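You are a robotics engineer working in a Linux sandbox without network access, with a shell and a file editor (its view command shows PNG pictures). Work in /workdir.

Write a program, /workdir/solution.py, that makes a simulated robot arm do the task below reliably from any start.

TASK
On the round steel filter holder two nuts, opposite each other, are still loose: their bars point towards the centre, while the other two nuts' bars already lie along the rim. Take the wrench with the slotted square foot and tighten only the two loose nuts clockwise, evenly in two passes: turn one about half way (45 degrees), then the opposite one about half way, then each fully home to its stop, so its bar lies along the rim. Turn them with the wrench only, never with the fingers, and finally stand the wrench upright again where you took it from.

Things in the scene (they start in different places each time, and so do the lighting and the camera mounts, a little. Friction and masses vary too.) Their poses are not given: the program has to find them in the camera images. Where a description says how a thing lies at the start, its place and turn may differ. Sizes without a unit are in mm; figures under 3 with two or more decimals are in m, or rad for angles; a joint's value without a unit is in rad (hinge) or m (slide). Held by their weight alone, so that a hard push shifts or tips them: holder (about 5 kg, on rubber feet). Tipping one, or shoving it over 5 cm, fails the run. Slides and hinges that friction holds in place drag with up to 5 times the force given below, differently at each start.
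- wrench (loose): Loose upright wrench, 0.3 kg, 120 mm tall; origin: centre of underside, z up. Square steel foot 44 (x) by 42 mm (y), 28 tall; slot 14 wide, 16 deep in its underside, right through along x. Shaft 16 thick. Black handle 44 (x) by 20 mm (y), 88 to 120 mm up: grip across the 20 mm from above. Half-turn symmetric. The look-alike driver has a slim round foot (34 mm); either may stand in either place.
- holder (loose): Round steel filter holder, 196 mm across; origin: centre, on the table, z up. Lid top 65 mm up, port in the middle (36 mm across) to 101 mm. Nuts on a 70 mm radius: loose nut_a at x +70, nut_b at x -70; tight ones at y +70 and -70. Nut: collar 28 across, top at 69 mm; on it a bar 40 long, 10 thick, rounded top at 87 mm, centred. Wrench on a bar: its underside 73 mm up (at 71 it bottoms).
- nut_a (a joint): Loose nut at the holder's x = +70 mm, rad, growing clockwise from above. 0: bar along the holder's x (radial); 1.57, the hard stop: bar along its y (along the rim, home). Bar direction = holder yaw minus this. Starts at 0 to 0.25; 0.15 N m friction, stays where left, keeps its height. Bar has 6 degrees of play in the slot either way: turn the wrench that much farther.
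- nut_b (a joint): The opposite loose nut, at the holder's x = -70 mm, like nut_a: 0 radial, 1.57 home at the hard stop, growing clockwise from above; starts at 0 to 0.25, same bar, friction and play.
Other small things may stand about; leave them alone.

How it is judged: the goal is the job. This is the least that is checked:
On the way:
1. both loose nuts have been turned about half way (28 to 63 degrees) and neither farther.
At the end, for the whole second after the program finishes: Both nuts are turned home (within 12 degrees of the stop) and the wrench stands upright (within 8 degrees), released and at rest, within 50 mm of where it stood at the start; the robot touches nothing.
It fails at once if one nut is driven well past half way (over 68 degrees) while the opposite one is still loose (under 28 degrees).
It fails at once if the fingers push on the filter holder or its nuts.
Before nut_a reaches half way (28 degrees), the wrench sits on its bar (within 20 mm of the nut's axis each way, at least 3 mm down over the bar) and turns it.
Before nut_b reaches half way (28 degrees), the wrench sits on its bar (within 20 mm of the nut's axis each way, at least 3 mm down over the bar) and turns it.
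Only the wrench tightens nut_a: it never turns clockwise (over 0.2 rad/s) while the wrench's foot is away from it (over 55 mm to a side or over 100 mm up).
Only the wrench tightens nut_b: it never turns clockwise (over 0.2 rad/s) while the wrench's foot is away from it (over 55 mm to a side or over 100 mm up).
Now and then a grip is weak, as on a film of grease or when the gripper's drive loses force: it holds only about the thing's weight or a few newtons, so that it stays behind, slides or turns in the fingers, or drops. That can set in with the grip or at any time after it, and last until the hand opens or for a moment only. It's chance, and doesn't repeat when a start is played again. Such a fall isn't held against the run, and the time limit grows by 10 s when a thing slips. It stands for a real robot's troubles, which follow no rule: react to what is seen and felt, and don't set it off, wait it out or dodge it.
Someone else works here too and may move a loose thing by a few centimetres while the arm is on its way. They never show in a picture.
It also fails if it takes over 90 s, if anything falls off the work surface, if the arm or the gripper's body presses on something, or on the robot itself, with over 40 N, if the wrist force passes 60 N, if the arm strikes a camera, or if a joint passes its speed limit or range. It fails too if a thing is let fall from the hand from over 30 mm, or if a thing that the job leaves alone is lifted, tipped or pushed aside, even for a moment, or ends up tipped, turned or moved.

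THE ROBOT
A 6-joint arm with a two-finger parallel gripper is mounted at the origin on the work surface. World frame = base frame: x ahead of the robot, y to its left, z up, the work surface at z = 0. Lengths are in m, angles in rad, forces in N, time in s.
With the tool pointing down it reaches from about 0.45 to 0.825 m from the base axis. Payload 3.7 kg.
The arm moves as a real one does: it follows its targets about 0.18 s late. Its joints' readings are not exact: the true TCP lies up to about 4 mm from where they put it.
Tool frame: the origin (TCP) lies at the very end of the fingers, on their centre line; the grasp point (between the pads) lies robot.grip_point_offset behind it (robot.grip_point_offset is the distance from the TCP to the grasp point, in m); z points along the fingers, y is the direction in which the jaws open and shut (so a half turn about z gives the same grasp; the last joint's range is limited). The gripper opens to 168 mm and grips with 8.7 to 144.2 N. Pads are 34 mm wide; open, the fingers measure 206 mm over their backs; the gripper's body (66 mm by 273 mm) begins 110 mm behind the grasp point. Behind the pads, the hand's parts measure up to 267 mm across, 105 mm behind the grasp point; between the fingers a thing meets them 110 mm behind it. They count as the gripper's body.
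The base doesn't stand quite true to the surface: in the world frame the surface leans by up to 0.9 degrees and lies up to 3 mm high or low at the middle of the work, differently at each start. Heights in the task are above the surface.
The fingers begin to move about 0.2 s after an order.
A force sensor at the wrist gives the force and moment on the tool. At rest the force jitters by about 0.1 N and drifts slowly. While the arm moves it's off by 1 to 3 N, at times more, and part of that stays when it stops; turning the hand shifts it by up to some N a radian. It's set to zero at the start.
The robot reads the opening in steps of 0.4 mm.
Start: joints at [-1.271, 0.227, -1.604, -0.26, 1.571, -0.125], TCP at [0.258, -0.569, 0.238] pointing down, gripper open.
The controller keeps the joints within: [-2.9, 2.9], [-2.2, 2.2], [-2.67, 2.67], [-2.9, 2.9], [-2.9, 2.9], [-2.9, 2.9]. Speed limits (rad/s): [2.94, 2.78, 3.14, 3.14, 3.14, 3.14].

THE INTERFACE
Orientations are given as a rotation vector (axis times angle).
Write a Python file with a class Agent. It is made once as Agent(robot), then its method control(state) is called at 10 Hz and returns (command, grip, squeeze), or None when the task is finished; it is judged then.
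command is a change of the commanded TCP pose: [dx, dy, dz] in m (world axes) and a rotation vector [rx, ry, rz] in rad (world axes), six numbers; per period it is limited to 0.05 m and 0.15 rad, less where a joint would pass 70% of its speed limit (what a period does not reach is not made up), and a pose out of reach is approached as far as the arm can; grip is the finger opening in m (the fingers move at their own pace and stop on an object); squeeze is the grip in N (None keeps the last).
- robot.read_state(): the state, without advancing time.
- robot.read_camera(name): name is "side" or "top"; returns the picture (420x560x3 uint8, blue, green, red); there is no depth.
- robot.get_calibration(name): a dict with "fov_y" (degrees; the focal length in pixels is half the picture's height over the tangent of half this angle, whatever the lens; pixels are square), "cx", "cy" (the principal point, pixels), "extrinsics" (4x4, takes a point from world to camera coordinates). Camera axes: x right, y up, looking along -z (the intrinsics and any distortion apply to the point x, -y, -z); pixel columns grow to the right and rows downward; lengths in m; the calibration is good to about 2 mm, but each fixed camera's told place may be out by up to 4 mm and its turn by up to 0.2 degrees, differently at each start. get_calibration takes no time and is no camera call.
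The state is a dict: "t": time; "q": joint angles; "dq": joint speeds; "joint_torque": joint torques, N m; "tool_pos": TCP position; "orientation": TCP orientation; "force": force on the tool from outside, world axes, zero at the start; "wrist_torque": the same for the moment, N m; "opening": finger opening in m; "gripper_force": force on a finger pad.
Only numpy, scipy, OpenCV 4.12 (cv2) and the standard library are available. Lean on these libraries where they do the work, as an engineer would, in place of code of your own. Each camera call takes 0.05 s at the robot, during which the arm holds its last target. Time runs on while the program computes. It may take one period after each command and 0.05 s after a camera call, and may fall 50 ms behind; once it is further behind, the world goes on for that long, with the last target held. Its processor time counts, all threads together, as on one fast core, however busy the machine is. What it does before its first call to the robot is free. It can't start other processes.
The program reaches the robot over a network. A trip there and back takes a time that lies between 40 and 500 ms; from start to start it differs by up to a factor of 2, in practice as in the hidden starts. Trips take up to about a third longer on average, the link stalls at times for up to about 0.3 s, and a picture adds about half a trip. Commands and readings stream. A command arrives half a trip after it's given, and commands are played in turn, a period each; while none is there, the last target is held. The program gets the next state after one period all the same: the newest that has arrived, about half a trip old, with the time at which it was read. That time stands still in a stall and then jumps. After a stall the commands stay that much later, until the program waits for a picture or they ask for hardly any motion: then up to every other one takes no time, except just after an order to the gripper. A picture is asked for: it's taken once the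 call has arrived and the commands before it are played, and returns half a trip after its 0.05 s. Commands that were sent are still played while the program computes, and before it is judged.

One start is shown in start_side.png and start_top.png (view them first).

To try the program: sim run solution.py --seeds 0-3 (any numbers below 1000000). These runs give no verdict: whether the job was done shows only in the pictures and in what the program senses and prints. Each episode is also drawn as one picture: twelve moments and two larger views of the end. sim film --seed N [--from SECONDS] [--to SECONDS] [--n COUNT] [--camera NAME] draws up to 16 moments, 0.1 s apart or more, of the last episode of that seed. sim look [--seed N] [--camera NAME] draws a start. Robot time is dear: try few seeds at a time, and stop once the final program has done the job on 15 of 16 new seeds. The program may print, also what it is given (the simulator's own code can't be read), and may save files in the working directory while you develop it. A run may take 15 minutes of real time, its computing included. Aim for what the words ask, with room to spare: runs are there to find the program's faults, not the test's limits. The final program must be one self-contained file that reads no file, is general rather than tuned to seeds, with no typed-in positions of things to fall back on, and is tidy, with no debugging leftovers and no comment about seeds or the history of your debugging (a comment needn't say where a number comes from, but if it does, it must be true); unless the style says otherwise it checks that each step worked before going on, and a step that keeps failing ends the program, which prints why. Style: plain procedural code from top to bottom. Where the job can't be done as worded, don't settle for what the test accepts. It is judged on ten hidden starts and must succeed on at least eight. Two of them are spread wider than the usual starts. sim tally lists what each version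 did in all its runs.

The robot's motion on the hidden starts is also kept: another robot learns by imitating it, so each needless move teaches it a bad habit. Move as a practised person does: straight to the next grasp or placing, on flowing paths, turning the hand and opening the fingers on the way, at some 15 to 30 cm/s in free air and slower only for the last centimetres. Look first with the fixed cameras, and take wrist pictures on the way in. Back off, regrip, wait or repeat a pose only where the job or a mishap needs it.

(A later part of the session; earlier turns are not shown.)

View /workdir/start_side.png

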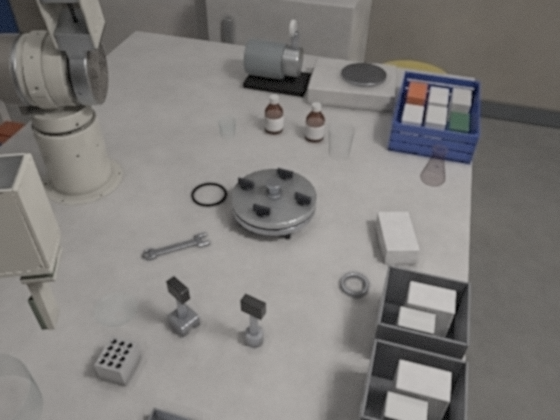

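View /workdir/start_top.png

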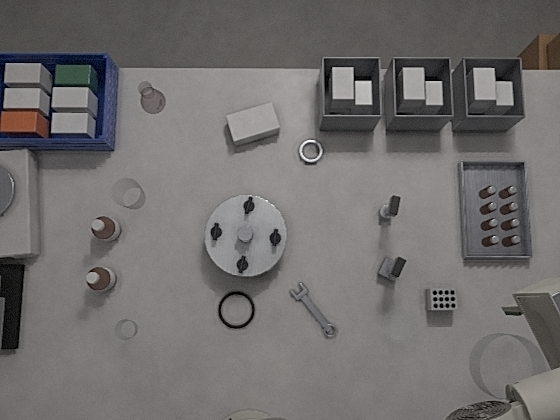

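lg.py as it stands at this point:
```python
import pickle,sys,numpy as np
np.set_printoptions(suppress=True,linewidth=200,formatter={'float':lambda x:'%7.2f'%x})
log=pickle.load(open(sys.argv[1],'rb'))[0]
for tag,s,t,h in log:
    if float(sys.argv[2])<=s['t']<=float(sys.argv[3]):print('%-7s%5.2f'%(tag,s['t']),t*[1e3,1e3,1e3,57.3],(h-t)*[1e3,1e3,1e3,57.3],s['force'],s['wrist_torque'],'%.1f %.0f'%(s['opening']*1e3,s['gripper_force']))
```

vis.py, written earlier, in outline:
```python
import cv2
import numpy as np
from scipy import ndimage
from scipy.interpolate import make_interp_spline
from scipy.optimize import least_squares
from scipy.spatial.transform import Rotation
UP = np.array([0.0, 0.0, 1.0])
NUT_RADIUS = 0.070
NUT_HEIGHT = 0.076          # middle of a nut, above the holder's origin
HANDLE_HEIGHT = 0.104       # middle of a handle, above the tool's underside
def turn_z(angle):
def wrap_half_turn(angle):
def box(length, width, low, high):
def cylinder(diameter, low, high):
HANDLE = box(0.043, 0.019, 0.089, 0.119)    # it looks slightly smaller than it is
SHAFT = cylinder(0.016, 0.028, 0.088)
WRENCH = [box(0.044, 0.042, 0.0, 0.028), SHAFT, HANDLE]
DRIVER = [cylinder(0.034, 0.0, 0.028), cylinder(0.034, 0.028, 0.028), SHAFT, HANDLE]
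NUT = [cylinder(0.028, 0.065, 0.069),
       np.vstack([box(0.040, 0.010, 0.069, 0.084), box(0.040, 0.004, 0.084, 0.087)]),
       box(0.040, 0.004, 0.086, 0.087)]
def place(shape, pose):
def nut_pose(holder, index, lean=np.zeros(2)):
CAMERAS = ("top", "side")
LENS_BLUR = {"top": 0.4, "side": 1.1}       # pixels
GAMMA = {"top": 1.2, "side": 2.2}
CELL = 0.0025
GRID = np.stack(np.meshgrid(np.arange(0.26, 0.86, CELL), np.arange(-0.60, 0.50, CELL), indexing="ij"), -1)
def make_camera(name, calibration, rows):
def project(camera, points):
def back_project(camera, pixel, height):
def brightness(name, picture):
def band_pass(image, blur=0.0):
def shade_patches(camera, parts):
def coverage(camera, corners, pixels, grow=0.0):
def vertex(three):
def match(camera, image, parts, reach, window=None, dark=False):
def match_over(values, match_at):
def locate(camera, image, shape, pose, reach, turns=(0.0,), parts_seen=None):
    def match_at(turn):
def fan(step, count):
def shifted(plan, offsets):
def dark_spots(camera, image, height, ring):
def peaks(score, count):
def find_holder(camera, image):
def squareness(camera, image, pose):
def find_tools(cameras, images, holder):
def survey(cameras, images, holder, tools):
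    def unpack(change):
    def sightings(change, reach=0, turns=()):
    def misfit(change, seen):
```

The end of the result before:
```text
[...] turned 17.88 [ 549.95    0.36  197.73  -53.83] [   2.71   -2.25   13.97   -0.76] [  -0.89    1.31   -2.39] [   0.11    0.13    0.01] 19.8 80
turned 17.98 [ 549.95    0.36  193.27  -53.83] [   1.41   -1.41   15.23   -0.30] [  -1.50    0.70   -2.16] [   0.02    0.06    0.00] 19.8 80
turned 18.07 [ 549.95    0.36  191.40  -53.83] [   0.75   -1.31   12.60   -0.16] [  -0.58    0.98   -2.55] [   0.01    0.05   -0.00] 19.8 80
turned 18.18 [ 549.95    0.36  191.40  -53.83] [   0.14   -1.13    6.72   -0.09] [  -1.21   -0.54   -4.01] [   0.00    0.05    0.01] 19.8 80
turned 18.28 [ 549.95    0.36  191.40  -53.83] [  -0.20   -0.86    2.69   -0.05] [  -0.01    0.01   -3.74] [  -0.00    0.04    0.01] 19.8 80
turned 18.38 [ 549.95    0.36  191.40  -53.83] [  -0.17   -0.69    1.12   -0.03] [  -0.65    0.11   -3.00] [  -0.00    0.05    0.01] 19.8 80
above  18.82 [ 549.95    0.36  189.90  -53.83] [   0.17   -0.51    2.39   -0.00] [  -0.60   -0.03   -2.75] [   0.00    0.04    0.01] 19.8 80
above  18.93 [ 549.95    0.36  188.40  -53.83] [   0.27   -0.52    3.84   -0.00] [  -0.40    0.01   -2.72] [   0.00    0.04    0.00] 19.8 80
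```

```bash
cd /workdir; python3 lg.py data/e0.pkl 19.5 29 | awk 'NR%2==0 || NR>68'; echo; python3 lg.py data/e17.pkl 8 40 | grep -E '^(seated|above)' | awk 'NR%3==0'
cat > pv.py <<'E'
import pickle,sys,cv2,numpy as np
from vis import *
log,pics,(cams,lean,h,T)=pickle.load(open(sys.argv[1],'rb'))
t=[]
for tag,ims,st in pics[1:int(sys.argv[2])+1]:
    col=[]
    for n in CAMERAS:
        c=project(cams[n],st['tool_pos']-.06*UP)
        im=cv2.resize(cv2.getRectSubPix(ims[n],(130,130),tuple(c)),None,fx=2.5,fy=2.5,interpolation=cv2.INTER_CUBIC);cv2.putText(im,tag,(5,20),0,.7,(0,255,0),2);col.append(im)
    t.append(np.vstack(col))
while len(t)%6:t.append(t[0]*0)
cv2.imwrite(sys.argv[3],np.vstack([np.hstack(t[i:i+6]) for i in range(0,len(t),6)]))
E
python3 pv.py data/e0.pkl 12 pics/z.png; python3 pv.py data/e17.pkl 18 pics/z2.png
```

View /workdir/pics/z.png

View /workdir/pics/z2.png

```text
above  19.63 [ 549.95    0.37  177.90  -53.83] [   0.21   -0.53    4.48   -0.00] [  -1.98    0.41    1.83] [  -0.14    0.60    0.02] 19.8 80
above  19.83 [ 549.71    0.32  174.90  -53.83] [   0.48   -1.98    5.15    0.02] [  -9.17   -5.34    6.44] [  -1.98    3.29    0.14] 19.8 80
above  20.02 [ 549.26   -0.01  171.90  -53.83] [  -0.55   -1.81    3.61    0.03] [  -6.25   -3.89   -1.91] [  -1.55    2.16    0.13] 19.8 80
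above  20.22 [ 548.93   -0.25  168.90  -53.83] [  -0.47   -1.43    3.85    0.06] [  -6.46   -3.96   -1.64] [  -1.47    2.09    0.12] 19.8 80
above  20.43 [ 548.93   -0.25  168.90  -53.83] [  -0.78   -1.30    0.85    0.08] [  -4.82   -3.51   -2.20] [  -1.28    1.71    0.11] 19.8 80
seated 20.91 [ 548.80   -0.36  168.90  -57.27] [  -0.68   -1.17    0.15    3.52] [  -5.11   -3.10   -2.01] [  -1.22    1.88    0.11] 19.8 80
seated 21.10 [ 548.50   -0.60  168.90  -64.15] [  -0.70   -1.36   -0.15    7.65] [  -8.13   -5.42   -0.93] [  -2.10    3.09    0.21] 19.8 80
seated 21.31 [ 548.00   -0.95  168.90  -71.02] [  -0.83   -1.60   -0.78    8.14] [ -10.54   -4.75   -0.74] [  -1.93    3.60    0.29] 19.8 80
seated 21.51 [ 547.46   -1.19  168.90  -77.90] [  -0.80   -1.48   -1.10    8.25] [  -8.73   -3.76   -1.21] [  -1.57    3.17    0.27] 19.8 80
seated 21.71 [ 547.00   -1.42  168.90  -84.78] [  -0.87   -1.31   -1.09    8.26] [  -7.53   -4.00   -1.90] [  -1.41    2.82    0.28] 19.8 80
seated 21.90 [ 546.62   -1.65  168.90  -91.65] [  -0.94   -1.08   -1.11    8.55] [  -6.79   -3.47   -1.00] [  -1.26    2.69    0.28] 19.8 80
seated 22.11 [ 546.43   -1.76  168.90  -92.77] [  -1.20   -0.85   -1.19    3.00] [  -5.75   -3.12   -2.16] [  -0.95    2.51    0.26] 19.8 80
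seated 22.15 [ 546.43   -1.76  168.90  -92.77] [  -1.27   -0.83   -1.19    2.14] [  -5.67   -2.50   -2.99] [  -0.89    2.42    0.25] 19.8 80
turned 22.78 [ 546.43   -1.76  168.90  -92.17] [  -1.40   -0.82   -1.19   -0.40] [  -5.15   -2.38   -2.81] [  -0.84    2.34    0.25] 19.8 80
turned 22.98 [ 546.43   -1.76  168.90  -89.05] [  -1.32   -0.33   -1.18   -2.78] [  -4.94   -1.09   -3.26] [  -0.29    1.94    0.11] 19.8 80
turned 23.18 [ 546.43   -1.76  168.90  -87.04] [  -0.78    0.08   -0.60   -2.21] [  -3.18    0.17   -4.11] [  -0.03    1.15    0.06] 19.8 80
turned 23.38 [ 546.43   -1.76  176.83  -87.04] [  -0.32   -0.16   -7.28   -0.40] [  -2.48   -0.25   -3.84] [  -0.01    1.18    0.07] 19.8 80
turned 23.58 [ 546.43   -1.76  193.16  -87.04] [  -0.15   -0.39  -15.85   -0.05] [  -1.06   -0.32   -4.06] [  -0.08    1.00    0.05] 19.8 80
turned 23.78 [ 546.43   -1.76  206.68  -87.04] [   1.00   -0.54  -13.32   -0.01] [   1.75    0.44   -2.09] [   0.00   -0.01    0.01] 19.8 80
turned 23.98 [ 550.12   -4.90  208.88  -87.04] [  -2.95    2.64   -3.22   -0.00] [   0.99   -0.43   -2.20] [   0.00    0.01   -0.00] 19.8 80
turned 24.06 [ 574.30  -25.51  208.75  -87.04] [ -26.89   23.07   -0.41    0.01] [  -0.02    0.38   -3.32] [   0.05    0.09    0.01] 19.8 80
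turned 24.38 [ 609.11  -55.17  208.56  -87.04] [ -50.54   41.96   -0.48   -0.09] [   0.80   -0.45   -3.70] [  -0.09   -0.03   -0.01] 19.8 80
turned 24.58 [ 640.37  -81.81  208.38  -87.04] [ -65.11   56.63    3.99    0.12] [  -0.46    1.08   -0.39] [   0.15    0.13    0.00] 19.8 80
turned 24.78 [ 653.94  -93.37  208.31  -87.04] [ -47.19   40.60    2.04    0.01] [  -0.75   -0.18   -2.50] [  -0.00    0.01    0.00] 19.8 80
turned 24.98 [ 653.94  -93.37  201.97  -87.04] [ -18.27   15.12    6.60   -0.06] [   1.20   -1.21   -3.33] [  -0.12   -0.13   -0.00] 19.8 80
turned 25.18 [ 653.94  -93.37  192.18  -87.04] [  -2.68    1.18   14.63   -0.09] [   1.18   -1.47   -3.64] [  -0.14   -0.11   -0.01] 19.8 80
turned 25.38 [ 653.94  -93.37  190.31  -87.04] [   0.55   -0.18   14.70    0.01] [   0.75   -0.18   -1.71] [  -0.02   -0.07    0.01] 19.8 80
turned 25.58 [ 653.94  -93.37  190.31  -87.04] [  -0.08   -0.01    4.41    0.03] [   1.72   -0.49   -4.25] [   0.00    0.00    0.01] 19.8 80
above  26.28 [ 653.91  -93.36  187.31  -87.04] [   0.33   -0.47    3.83    0.00] [   0.44    0.07   -2.43] [  -0.01    0.01    0.00] 19.8 80
above  26.48 [ 653.83  -93.36  184.31  -87.04] [   0.21   -0.42    4.02    0.00] [   0.57   -0.34   -2.53] [  -0.01    0.01   -0.00] 19.8 80
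above  26.67 [ 653.75  -93.35  181.31  -87.04] [   0.21   -0.40    4.28    0.00] [   0.60    0.12   -2.84] [  -0.01    0.02   -0.01] 19.8 80
above  26.88 [ 653.69  -93.34  178.31  -87.04] [   0.23   -0.40    4.12   -0.00] [   0.14   -0.33   -2.95] [  -0.03    0.02   -0.01] 19.8 80
above  26.92 [ 653.59  -93.32  175.31  -87.04] [   0.33   -0.41    6.64    0.00] [   0.10   -0.09   -1.36] [   0.01    0.17    0.00] 19.8 80

above  10.78 [ 538.30 -104.39  184.45  -46.85] [   0.25   -0.52    4.28    0.00] [   0.17    0.33   -2.79] [   0.00    0.04    0.02] 19.8 80
above  11.07 [ 538.33 -104.41  179.95  -46.85] [   0.09   -0.45    4.17    0.00] [   0.26    0.44   -2.57] [  -0.01    0.02    0.00] 19.8 80
above  11.38 [ 538.36 -104.41  175.45  -46.85] [   0.12   -0.47    4.27    0.00] [  -0.25   -0.64   -3.33] [   0.01    0.03    0.01] 19.8 80
above  11.68 [ 538.28 -104.53  170.95  -46.85] [   0.04   -0.51    4.15   -0.00] [  -2.77   -2.55   -2.49] [  -0.67    0.79    0.06] 19.8 80
above  11.97 [ 538.11 -104.76  166.45  -46.85] [   0.20   -0.28    4.23   -0.00] [  -2.30   -2.50   -1.89] [  -0.79    0.94    0.05] 19.8 80
above  12.28 [ 538.11 -104.76  166.45  -46.85] [   0.08   -0.27    0.97    0.01] [  -1.90   -1.50   -2.54] [  -0.58    0.80    0.05] 19.8 80
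seated 12.83 [ 537.92 -104.94  166.45  -57.16] [   0.07   -0.85    0.85    6.91] [  -3.93   -3.47   -1.81] [  -1.46    1.83    0.11] 19.8 80
seated 13.12 [ 537.57 -105.20  166.45  -67.47] [   0.22   -0.82    0.70    7.83] [  -4.28   -1.81    1.46] [  -0.71    1.71    0.36] 19.8 80
seated 13.44 [ 537.26 -105.37  166.45  -77.79] [   0.30   -0.62    0.42    7.29] [  -4.03   -1.02    0.88] [  -0.60    1.41    0.36] 19.8 80
seated 13.73 [ 537.15 -105.41  166.45  -80.80] [   0.21   -0.53    0.43    1.60] [  -2.59   -0.77   -0.18] [  -0.49    1.13    0.33] 19.8 80
above  17.44 [ 417.12  -34.24  187.66  -41.86] [   0.14   -0.53    2.36   -0.00] [  -0.23    0.25   -3.23] [   0.01    0.01   -0.01] 19.8 80
above  17.75 [ 417.14  -34.21  183.16  -41.86] [   0.18   -0.56    4.24    0.00] [   0.24    0.41   -2.74] [  -0.00    0.03   -0.01] 19.8 80
above  18.04 [ 417.18  -34.20  178.66  -41.86] [   0.10   -0.53    4.24    0.01] [   0.16    0.13   -3.39] [   0.01    0.02   -0.01] 19.8 80
above  18.35 [ 417.26  -34.20  174.16  -41.86] [   0.08   -0.52    4.15    0.01] [   0.07    0.11   -2.76] [  -0.00    0.03    0.00] 19.8 80
above  18.65 [ 417.30  -34.21  169.66  -41.86] [   0.11   -0.52    4.15    0.01] [  -0.20    0.15   -2.52] [  -0.02    0.03   -0.02] 19.8 80
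above  18.95 [ 417.31  -34.20  166.66  -41.86] [   0.14   -0.48    2.65    0.01] [  -0.36    0.25   -3.19] [  -0.01    0.04   -0.01] 19.8 80
seated 19.53 [ 417.32  -34.21  166.66  -45.30] [   0.16   -0.48    0.98    3.43] [  -0.37    0.06   -3.11] [  -0.00    0.01    0.01] 19.8 80
seated 19.83 [ 417.31  -34.33  166.66  -55.61] [  -0.20   -1.29    0.84    7.26] [  -5.06   -3.83   -2.50] [  -1.47    1.65    0.21] 19.8 80
seated 20.13 [ 416.90  -34.65  166.66  -65.93] [   0.07   -0.96    0.70    7.55] [  -4.54   -3.43   -0.76] [  -1.18    1.88    0.24] 19.8 80
seated 20.43 [ 416.60  -34.93  166.66  -76.24] [   0.08   -0.67    0.41    7.60] [  -3.04   -2.24   -0.48] [  -0.70    1.45    0.26] 19.8 80
seated 20.73 [ 416.46  -35.06  166.66  -80.80] [   0.06   -0.53    0.40    2.73] [  -3.94   -1.11   -1.12] [  -0.47    1.56    0.24] 19.8 80
seated 21.02 [ 416.46  -35.06  166.66  -80.80] [  -0.10   -0.53    0.51    0.18] [  -2.41   -1.45   -4.24] [  -0.75    1.06    0.22] 19.8 80
above  24.73 [ 538.28 -104.38  184.45  -75.07] [   0.22   -0.56    4.03   -0.00] [   0.22    0.56   -2.36] [   0.00    0.07   -0.01] 19.8 80
above  25.03 [ 538.30 -104.35  179.95  -75.07] [   0.08   -0.55    3.93   -0.00] [   0.42    0.37   -3.31] [  -0.00    0.04   -0.01] 19.8 80
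above  25.33 [ 538.32 -104.32  175.45  -75.07] [   0.10   -0.59    4.14    0.00] [   0.10    0.10   -2.69] [   0.00    0.06   -0.01] 19.8 80
above  25.62 [ 538.34 -104.30  170.95  -75.07] [   0.07   -0.61    4.24   -0.00] [  -0.23    0.13   -2.72] [  -0.02    0.13   -0.01] 19.8 80
above  25.93 [ 538.29 -104.30  166.45  -75.07] [   0.14   -0.61    4.26   -0.00] [  -0.31   -0.49   -3.18] [  -0.03    0.15    0.00] 19.8 80
above  26.23 [ 538.29 -104.30  166.45  -75.07] [   0.05   -0.58    0.98   -0.00] [   0.31    0.09   -2.89] [   0.00    0.06   -0.01] 19.8 80
seated 26.77 [ 538.22 -104.32  166.45  -85.39] [  -0.15   -0.80    0.71    6.89] [  -5.46   -0.20   -1.76] [  -0.49    2.22    0.08] 19.8 80
seated 27.03 [ 537.61 -104.33  166.45  -95.70] [   0.08   -0.98    0.38    8.66] [  -5.96   -0.52    1.15] [  -0.24    2.55    0.35] 19.8 80
seated 27.37 [ 537.22 -104.41  166.45 -106.02] [   0.06   -0.67    0.17    7.73] [  -1.64   -0.99   -1.22] [  -0.43    0.87    0.33] 19.8 80
seated 27.67 [ 537.14 -104.49  166.45 -116.33] [   0.02   -0.42    0.20    7.87] [   0.49   -0.99   -2.25] [  -0.47    0.29    0.34] 19.8 80
seated 27.97 [ 537.15 -104.59  166.45 -125.81] [   0.03   -0.20    0.21    7.06] [   1.35   -1.31   -2.76] [  -0.39    0.13    0.34] 19.8 80
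seated 28.27 [ 537.15 -104.59  166.45 -125.81] [   0.05   -0.18    0.25    0.64] [   1.07   -1.27   -4.71] [  -0.25    0.10    0.32] 19.8 80
above  32.33 [ 417.13  -34.24  186.16  -75.07] [   0.32   -0.56    3.80    0.00] [   0.35    0.05   -2.83] [   0.00    0.04    0.00] 19.8 80
above  32.62 [ 417.14  -34.27  181.66  -75.07] [   0.10   -0.46    4.07    0.00] [   0.54   -0.06   -3.07] [   0.01    0.05    0.01] 19.8 80
above  32.92 [ 417.18  -34.28  177.16  -75.07] [   0.11   -0.47    4.01    0.00] [   0.12   -0.00   -3.03] [   0.01    0.05   -0.00] 19.8 80
above  33.22 [ 417.21  -34.30  172.66  -75.07] [   0.12   -0.46    4.14    0.01] [   1.12    0.08   -3.03] [   0.01    0.08   -0.00] 19.8 80
above  33.52 [ 417.27  -34.32  168.16  -75.07] [   0.10   -0.45    4.15    0.01] [   0.28   -0.04   -3.05] [   0.00    0.05   -0.00] 19.8 80
above  33.83 [ 417.28  -34.33  166.66  -75.07] [  -0.01   -0.42    1.29    0.01] [   0.35   -0.01   -3.30] [   0.02    0.06    0.00] 19.8 80
seated 34.38 [ 417.32  -34.34  166.66  -81.95] [   0.09   -0.48    0.94    5.89] [  -2.08   -0.45   -2.87] [  -0.30    0.76    0.03] 19.8 80
seated 34.68 [ 416.89  -34.44  166.66  -92.26] [  -0.10   -0.81    0.37    7.51] [  -6.87    0.51    0.30] [  -0.26    2.98    0.22] 19.8 80
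seated 34.98 [ 416.33  -34.48  166.66 -102.58] [   0.17   -0.67    0.14    8.15] [  -5.17    0.20   -1.23] [  -0.04    1.92    0.25] 19.8 80
seated 35.28 [ 416.03  -34.52  166.66 -112.89] [   0.11   -0.45    0.21    7.90] [  -1.05   -1.08   -4.07] [  -0.17    0.74    0.27] 19.8 80
seated 35.59 [ 415.97  -34.58  166.66 -123.21] [   0.06   -0.27    0.25    7.62] [   0.29    0.05   -5.60] [  -0.06    0.33    0.26] 19.8 80
seated 35.89 [ 415.98  -34.59  166.66 -125.81] [   0.06   -0.18    0.25    1.51] [  -0.10    0.39   -4.81] [   0.06    0.27    0.23] 19.8 80
```

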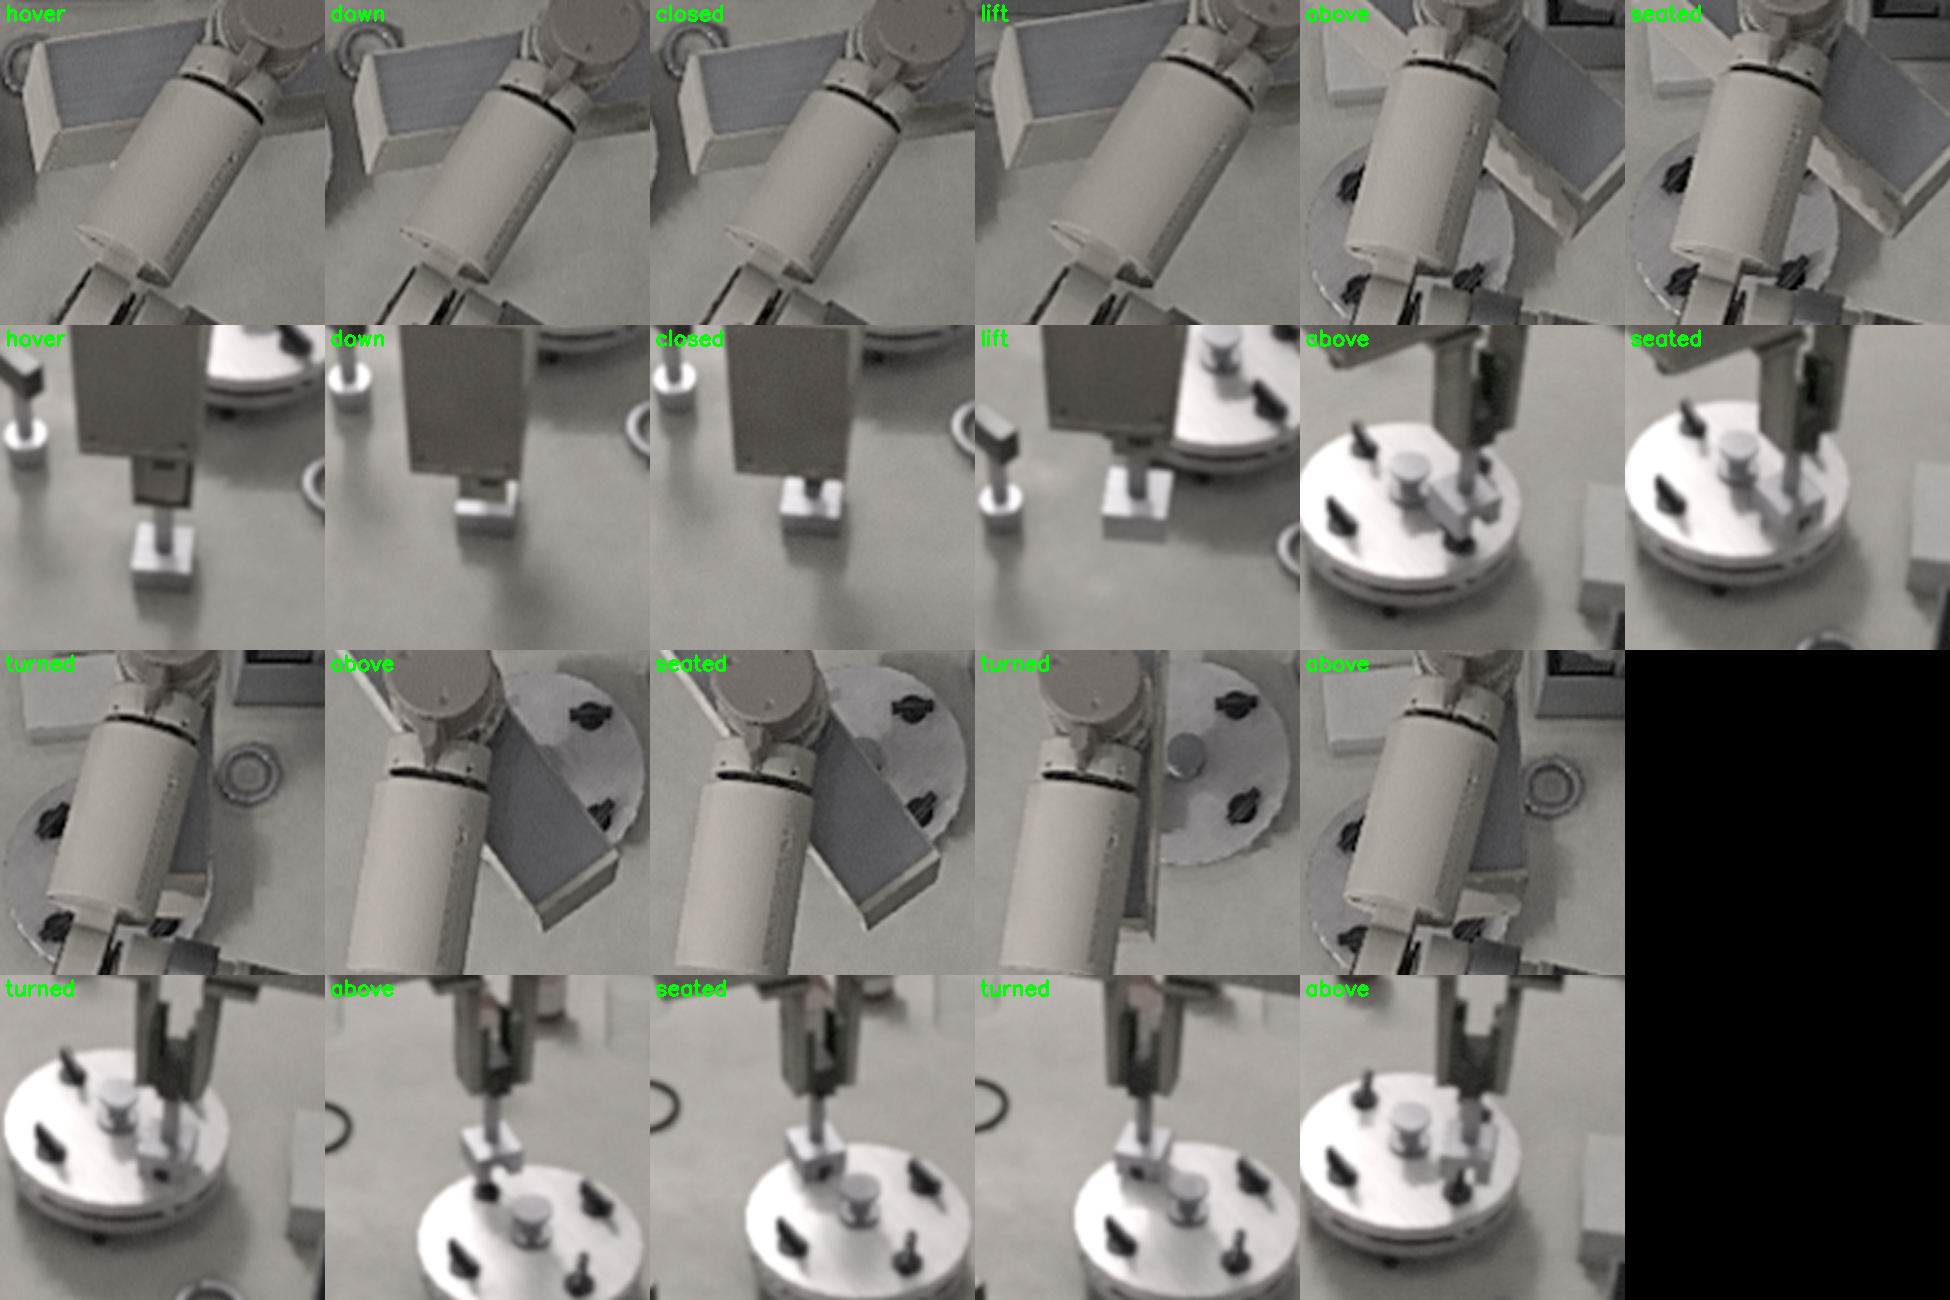

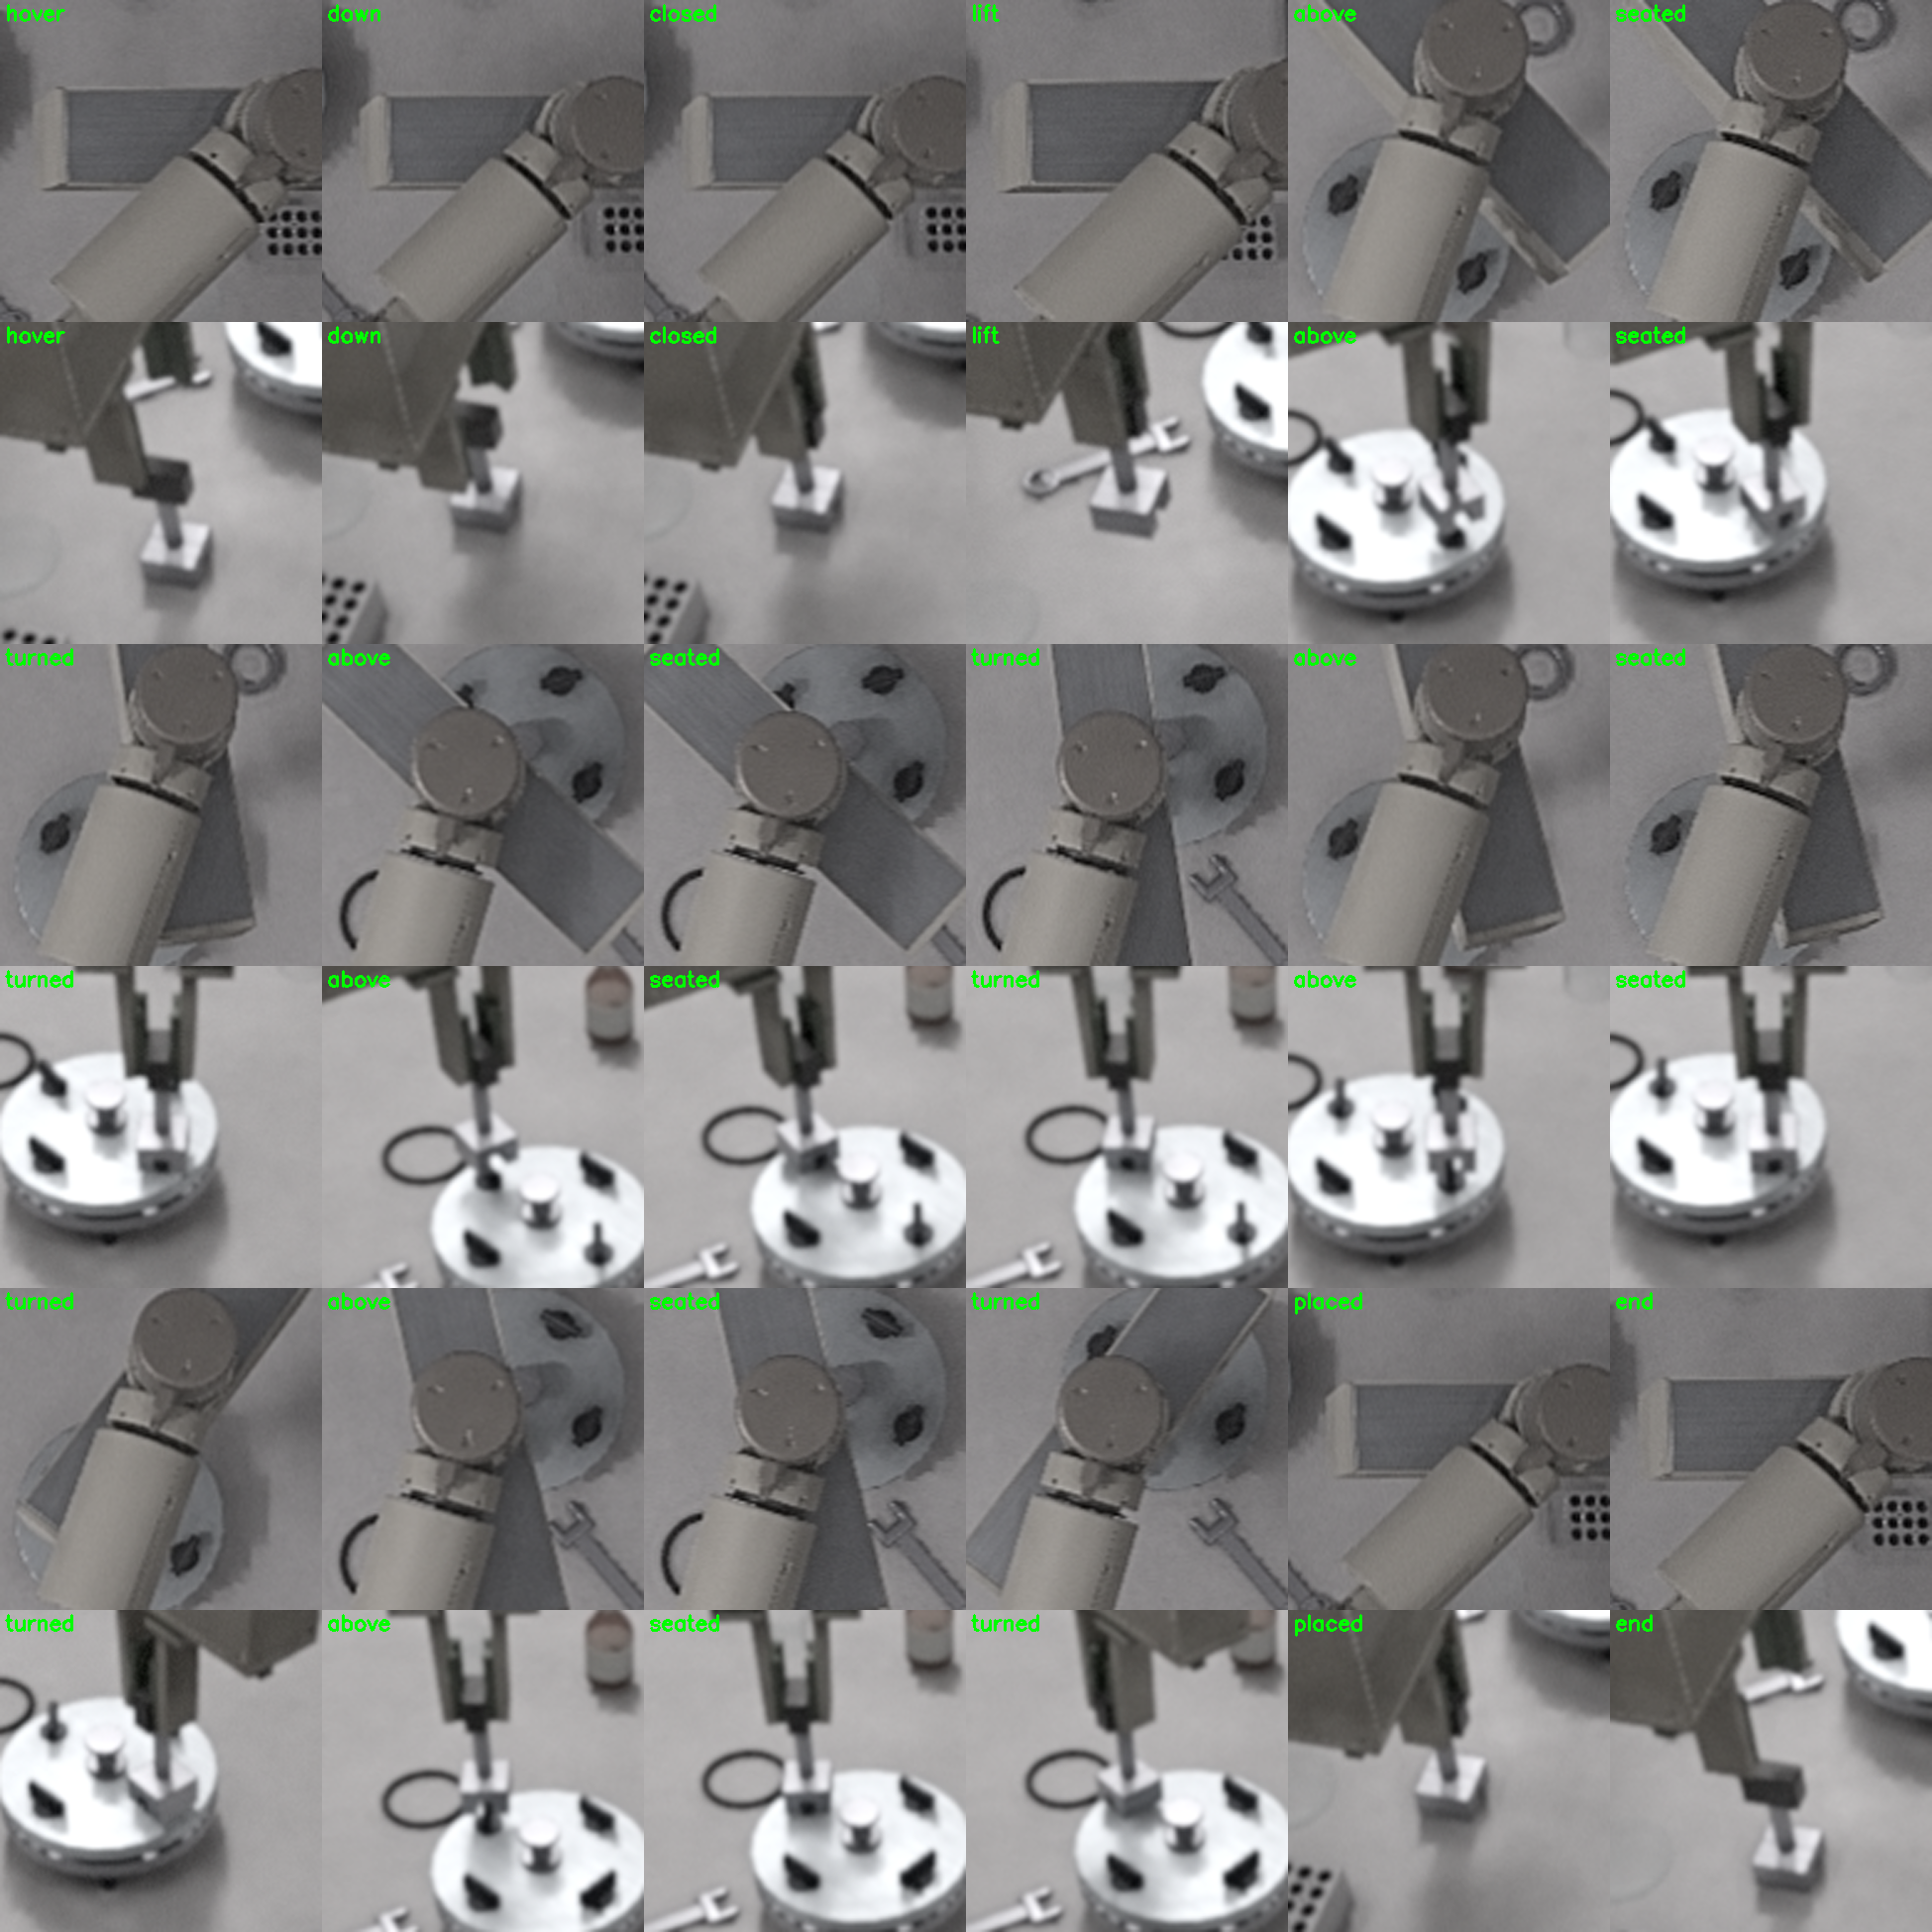

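```bash
cd /workdir; cat > t5.py <<'E'
import pickle,time
from vis import *
np.set_printoptions(suppress=True,linewidth=200,precision=2)
for f in('e0','e17'):
    log,pics,(cams,lean,h,T)=pickle.load(open(f'data/{f}.pkl','rb'));c=cams['side']
    for tag,ims,st in pics:
        x=Rotation.from_rotvec(st["orientation"]).as_matrix()[:,0]
        p=np.r_[st['tool_pos']-.094*UP,np.arctan2(x[1],x[0])]
        if tag in('start','hover','down','end'):p=T[0]
        im=brightness('side',ims['side']);out=[]
        sg=np.sign((c['place']-p[:3])@turn_z(p[3])[:,0])
        mouth=box(0,.014,0,.016)[:4]+[sg*.022,0,0]
        low=cylinder(.016,.028,.05)
        for shape,win in((WRENCH,WRENCH[:1]),([WRENCH[0],mouth,SHAFT],WRENCH[:1]),([WRENCH[0],mouth,SHAFT,HANDLE],WRENCH[:2])):
            s,sh=match(c,im,place(shape,p),20,place(win,p));out+=[s,*sh]
        s,sh=match(c,im**.5,place([WRENCH[0],mouth,SHAFT],p),20,place(WRENCH[:1],p));out+=[s,*sh]
        t=time.process_time()
        nn=[locate(c,im,NUT,nut_pose(np.r_[h[:4],.8,.8],i,lean),2,fan(.16,6) if i<2 else (0,)) for i in range(4)]
        print('%-7s'%tag,*np.reshape(out,(-1,3)),'|',np.array([n[0] for n in nn]),np.array([h[3]-n[1][3] for n in nn[:2]]),'%.3f'%(time.process_time()-t))
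E
OMP_NUM_THREADS=1 python3 t5.py; python3 lg.py data/e0.pkl 26.8 29;  python3 lg.py data/e17.pkl 41 47
```

```text
start   [ 0.87  0.03 -0.05] [ 0.87  0.04 -0.05] [ 0.86  0.04 -0.04] [0.87 0.1  0.03] | [0.79 0.68 0.79 0.8 ] [0.03 0.22] 0.112
hover   [ 0.85  0.03 -0.02] [ 0.85  0.04 -0.02] [0.84 0.04 0.01] [0.85 0.09 0.07] | [0.75 0.2  0.78 0.01] [0.04 1.34] 0.101
down    [ 0.3   0.21 -0.13] [ 0.3   0.22 -0.13] [ 0.57 -5.72 20.  ] [0.32 0.39 0.05] | [0.73 0.12 0.78 0.03] [0.04 1.45] 0.074
closed  [0.43 0.02 0.34] [0.43 0.03 0.33] [0.42 0.02 0.33] [0.43 0.12 0.5 ] | [0.73 0.1  0.78 0.03] [0.04 1.45] 0.072
lift    [ 0.81 -0.01 -0.27] [ 0.81 -0.   -0.27] [ 0.8  -0.   -0.28] [ 0.77  0.08 -0.28] | [0.75 0.25 0.78 0.02] [0.04 1.15] 0.064
above   [ 0.28 18.93 10.2 ] [ 0.37  1.05 -1.01] [ 0.33  1.04 -1.05] [ 0.35  1.02 -1.21] | [0.47 0.7  0.33 0.77] [0.94 0.22] 0.062
seated  [ 0.44  1.07 -0.97] [ 0.44  1.07 -0.97] [ 0.41 -7.16 -1.04] [ 0.47  1.06 -0.93] | [0.14 0.7  0.1  0.77] [0.85 0.22] 0.064
turned  [ 0.41  2.84 -1.06] [ 0.42  2.84 -1.06] [ 0.44  2.81 -1.01] [ 0.51  2.91 -1.06] | [0.25 0.68 0.08 0.76] [0.74 0.22] 0.060
above   [ 0.51  1.76 -1.26] [ 0.63  1.54 -1.1 ] [ 0.63  1.56 -1.1 ] [ 0.62  1.41 -1.18] | [0.9  0.6  0.78 0.77] [0.78 0.38] 0.064
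seated  [ 0.71  1.33 -1.24] [ 0.71  1.33 -1.25] [ 0.69  1.37 -1.25] [ 0.72  1.32 -1.11] | [0.9  0.21 0.78 0.76] [0.77 1.76] 0.063
turned  [ 0.59  2.66 -1.11] [ 0.59  2.66 -1.11] [ 0.6   2.66 -1.1 ] [ 0.65  2.69 -1.06] | [0.89 0.24 0.78 0.77] [0.77 0.59] 0.062
above   [  0.28 -20.    15.85] [ 0.33  3.32 -1.35] [ 0.27  2.94 -1.43] [ 0.28  3.49 -1.41] | [0.55 0.73 0.4  0.76] [0.7  0.71] 0.061
start   [ 0.76  0.12 -0.01] [ 0.76  0.12 -0.  ] [0.76 0.12 0.  ] [0.78 0.19 0.07] | [0.85 0.64 0.69 0.85] [0.31 0.32] 0.061
hover   [ 0.82  0.14 -0.02] [ 0.82  0.14 -0.02] [ 0.82  0.14 -0.02] [0.83 0.2  0.05] | [0.82 0.63 0.66 0.84] [0.31 0.33] 0.067
down    [ 0.49  0.11 -0.16] [ 0.5   0.11 -0.15] [ 0.49  0.12 -0.14] [ 0.52  0.15 -0.02] | [0.83 0.65 0.67 0.84] [0.31 0.32] 0.067
closed  [ 0.8   0.12 -0.24] [ 0.8   0.11 -0.25] [ 0.78  0.1  -0.25] [ 0.81  0.19 -0.18] | [0.83 0.65 0.67 0.84] [0.31 0.32] 0.069
lift    [ 0.78 -0.05 -0.69] [ 0.79 -0.03 -0.63] [ 0.72 -0.08 -0.63] [ 0.77 -0.02 -0.59] | [0.82 0.64 0.67 0.84] [0.31 0.32] 0.064
above   [ 0.42  0.59 -0.6 ] [ 0.52  0.41 -1.07] [ 0.48  0.41 -1.13] [ 0.47  0.29 -1.06] | [0.43 0.65 0.34 0.83] [0.17 0.32] 0.064
seated  [ 0.59  0.21 -0.87] [ 0.59  0.21 -0.87] [ 0.55  0.26 -0.84] [ 0.58  0.26 -0.77] | [0.26 0.63 0.13 0.84] [0.71 0.32] 0.061
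turned  [ 0.62  0.86 -0.29] [ 0.62  0.86 -0.3 ] [ 0.56  0.86 -0.32] [ 0.65  0.99 -0.34] | [0.31 0.63 0.22 0.84] [0.65 0.32] 0.060
above   [ 0.42  0.32 -0.65] [ 0.59  0.14 -0.48] [ 0.59  0.16 -0.48] [ 0.58  0.05 -0.45] | [0.85 0.53 0.68 0.87] [0.77 0.4 ] 0.066
seated  [ 0.58  0.32 -0.53] [ 0.58  0.32 -0.53] [ 0.58  0.35 -0.54] [ 0.57  0.38 -0.4 ] | [0.85 0.18 0.68 0.84] [0.76 0.61] 0.061
turned  [ 0.6   0.4  -0.12] [ 0.6   0.4  -0.12] [ 0.61  0.39 -0.12] [ 0.58  0.52 -0.11] | [0.83 0.27 0.68 0.85] [0.77 0.74] 0.061
above   [ 0.46  0.84 -0.54] [ 0.51  0.96 -0.64] [ 0.43  0.96 -0.74] [ 0.44  1.   -0.61] | [0.37 0.71 0.4  0.84] [0.13 0.72] 0.063
seated  [ 0.62  0.97 -0.31] [ 0.61  0.97 -0.32] [ 0.55  0.97 -0.32] [ 0.63  0.99 -0.33] | [0.23 0.71 0.22 0.83] [0.67 0.72] 0.072
turned  [ 0.59  0.63 -0.06] [ 0.59  0.63 -0.09] [ 0.53  0.65 -0.11] [ 0.62  0.66 -0.13] | [0.18 0.72 0.1  0.83] [0.57 0.72] 0.073
above   [ 0.52  0.56 -0.59] [ 0.53  0.52 -0.59] [ 0.54  0.41 -0.49] [ 0.46  0.43 -0.44] | [0.67 0.34 0.67 0.88] [1.52 1.34] 0.075
seated  [ 0.57  0.59 -0.18] [ 0.57  0.59 -0.18] [ 0.57  0.55 -0.16] [ 0.58  0.84 -0.1 ] | [0.67 0.21 0.68 0.87] [1.51 0.52] 0.073
turned  [ 0.58  0.51 -0.17] [ 0.59  0.53 -0.19] [ 0.6   0.54 -0.16] [ 0.6   0.58 -0.15] | [0.67 0.19 0.68 0.86] [1.51 0.65] 0.076
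placed  [ 0.79  0.11 -0.18] [ 0.79  0.1  -0.19] [ 0.77  0.09 -0.19] [ 0.8   0.18 -0.12] | [0.63 0.7  0.67 0.84] [1.52 1.44] 0.075
end     [ 0.82  0.14 -0.03] [ 0.82  0.14 -0.03] [ 0.82  0.14 -0.03] [0.82 0.21 0.04] | [0.65 0.66 0.66 0.85] [1.52 1.44] 0.075
above  26.88 [ 653.69  -93.34  178.31  -87.04] [   0.23   -0.40    4.12   -0.00] [   0.14   -0.33   -2.95] [  -0.03    0.02   -0.01] 19.8 80
above  26.92 [ 653.64  -93.34  176.81  -87.04] [   0.28   -0.40    5.14    0.00] [   0.10   -0.09   -1.36] [   0.01    0.17    0.00] 19.8 80
above  26.92 [ 653.59  -93.32  175.31  -87.04] [   0.33   -0.41    6.64    0.00] [   0.10   -0.09   -1.36] [   0.01    0.17    0.00] 19.8 80
above  27.18 [ 653.54  -93.31  173.81  -87.04] [   1.61   -0.76    7.20    0.01] [  -9.90    2.90   22.18] [   1.26    4.20    0.01] 19.8 80
turned 41.04 [ 419.13 -318.76  220.20    1.63] [  -0.32    0.07    7.77   -0.26] [  -1.75    0.18   -3.74] [   0.07    0.02   -0.04] 19.8 80
turned 41.14 [ 419.13 -318.76  214.81    1.63] [   0.45   -0.76   12.96   -0.08] [   0.22   -0.46   -2.25] [  -0.02   -0.05   -0.02] 19.8 80
turned 41.24 [ 419.13 -318.76  208.28    1.63] [   0.53   -0.85   16.65   -0.01] [  -0.14   -0.62   -2.07] [   0.02   -0.02   -0.02] 19.8 80
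turned 41.33 [ 419.13 -318.76  200.77    1.63] [   0.34   -0.65   20.17    0.01] [  -0.01    0.09   -2.12] [   0.02   -0.01   -0.02] 19.8 80
turned 41.33 [ 419.13 -318.76  192.48    1.63] [   0.34   -0.65   28.47    0.01] [  -0.01    0.09   -2.12] [   0.02   -0.01   -0.02] 19.8 80
turned 41.54 [ 419.13 -318.76  183.56    1.63] [   0.15   -0.54   23.87    0.00] [  -0.29   -0.46   -3.24] [   0.03    0.00   -0.01] 19.8 80
turned 41.63 [ 419.13 -318.76  174.21    1.63] [   0.17   -0.56   26.62    0.00] [  -0.62   -0.18   -2.09] [   0.03   -0.00   -0.02] 19.8 80
turned 41.74 [ 419.13 -318.76  164.59    1.63] [   0.24   -0.61   27.57    0.00] [   0.10    0.24   -2.57] [   0.02    0.01   -0.00] 19.8 80
turned 41.83 [ 419.13 -318.76  154.88    1.63] [   0.23   -0.59   29.14    0.00] [  -0.76   -0.33   -2.57] [   0.01   -0.00   -0.01] 19.8 80
turned 41.93 [ 419.13 -318.76  145.26    1.63] [   0.20   -0.56   29.43    0.00] [  -0.98    0.43   -4.08] [  -0.01   -0.02   -0.02] 19.8 80
turned 42.04 [ 419.13 -318.76  135.91    1.63] [   0.17   -0.54   28.42    0.00] [   0.29   -0.92   -3.14] [   0.02    0.01   -0.01] 19.8 80
turned 42.13 [ 419.13 -318.76  126.99    1.63] [   0.15   -0.52   28.49    0.00] [  -0.16    0.33   -2.92] [   0.00   -0.01   -0.03] 19.8 80
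turned 42.23 [ 419.13 -318.76  118.70    1.63] [   0.12   -0.49   28.00    0.00] [   0.24   -0.00   -3.31] [   0.02   -0.01    0.00] 19.8 80
turned 42.33 [ 419.13 -318.76  111.19    1.63] [   0.08   -0.45   26.15    0.00] [  -0.27   -0.54   -2.50] [   0.01   -0.01   -0.01] 19.8 80
turned 42.44 [ 419.13 -318.76  104.66    1.63] [   0.03   -0.39   22.31    0.00] [   0.26    0.22   -2.47] [   0.02   -0.01   -0.01] 19.8 80
turned 42.53 [ 419.13 -318.76   99.27    1.63] [  -0.01   -0.35   20.15    0.00] [  -0.27    0.04   -2.25] [   0.01   -0.01   -0.01] 19.8 80
turned 42.63 [ 419.13 -318.76   95.20    1.63] [   0.01   -0.38   16.89   -0.00] [   0.42    0.96   -3.19] [   0.01   -0.01   -0.02] 19.8 80
turned 42.74 [ 419.13 -318.76   92.63    1.63] [   0.04   -0.41   12.65   -0.00] [  -1.12   -0.62   -3.58] [   0.02   -0.01   -0.02] 19.8 80
turned 42.84 [ 419.13 -318.76   91.74    1.63] [   0.05   -0.41    8.43    0.00] [  -0.87   -0.51   -2.85] [   0.01   -0.03   -0.00] 19.8 80
turned 42.94 [ 419.13 -318.76   91.74    1.63] [   0.03   -0.40    4.62   -0.00] [  -0.47   -0.84   -2.89] [   0.02   -0.01   -0.01] 19.8 80
turned 43.04 [ 419.13 -318.76   91.74    1.63] [   0.06   -0.37    2.32   -0.00] [  -0.12    0.24   -3.17] [   0.01    0.00   -0.02] 19.8 80
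turned 43.14 [ 419.13 -318.76   91.74    1.63] [   0.16   -0.46    1.49   -0.00] [  -0.11   -0.02   -3.06] [   0.00   -0.00   -0.01] 19.8 80
placed 43.56 [ 419.13 -318.76   91.74    1.63] [   0.22   -0.53    1.09   -0.00] [  -0.39   -0.58   -3.11] [   0.04   -0.01   -0.01] 19.8 80
placed 43.66 [ 419.13 -318.76   91.74    1.63] [   0.19   -0.49    1.00    0.00] [  -0.32   -0.57   -2.86] [   0.03   -0.01   -0.01] 19.8 80
placed 43.76 [ 419.13 -318.76   91.74    1.63] [   0.30   -0.61    1.11   -0.00] [  -0.35   -0.50    0.21] [   0.03    0.00   -0.01] 23.9 0
placed 43.85 [ 419.13 -318.76   91.74    1.63] [   0.32   -0.64    1.14   -0.00] [  -0.34   -0.52    0.56] [   0.02    0.01   -0.01] 36.7 0
placed 43.96 [ 419.13 -318.76   91.74    1.63] [   0.32   -0.64    1.14   -0.00] [  -0.36   -0.36    0.71] [   0.02    0.01   -0.00] 53.1 0
placed 44.05 [ 419.13 -318.76   91.74    1.63] [   0.32   -0.63    1.14   -0.00] [  -0.18   -0.52    0.55] [   0.03    0.00   -0.00] 67.7 0
placed 44.16 [ 419.13 -318.76   91.74    1.63] [   0.32   -0.64    1.14   -0.00] [  -0.23   -0.34    0.45] [   0.02    0.01   -0.00] 78.5 0
placed 44.25 [ 419.13 -318.76   91.74    1.63] [   0.33   -0.64    1.14   -0.00] [  -0.16   -0.66    0.52] [   0.01   -0.01   -0.00] 79.7 0
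placed 44.36 [ 419.13 -318.76   98.11    1.63] [   0.32   -0.64   -5.23   -0.00] [  -0.24   -0.49    0.60] [  -0.00   -0.01   -0.00] 80.0 0
placed 44.46 [ 419.13 -318.76  114.03    1.63] [  -0.78    0.50  -21.58   -0.00] [  -0.55    0.06   -1.59] [   0.03    0.01   -0.00] 80.0 0
placed 44.54 [ 419.13 -318.76  134.74    1.63] [  -1.61    1.35  -38.66    0.00] [  -0.94   -0.45   -1.92] [   0.05    0.02    0.00] 80.0 0
placed 44.66 [ 419.13 -318.76  155.44    1.63] [  -1.12    0.84  -43.67    0.00] [  -0.78    1.34   -2.07] [  -0.00   -0.02   -0.02] 80.0 0
placed 44.76 [ 419.13 -318.76  171.36    1.63] [  -0.26   -0.03  -39.98   -0.00] [   0.84    0.23   -0.29] [  -0.00   -0.02   -0.00] 80.0 0
placed 44.86 [ 419.13 -318.76  177.74    1.63] [   0.54   -0.86  -25.92   -0.00] [   0.53   -0.99    0.50] [   0.01   -0.01   -0.01] 80.0 0
```

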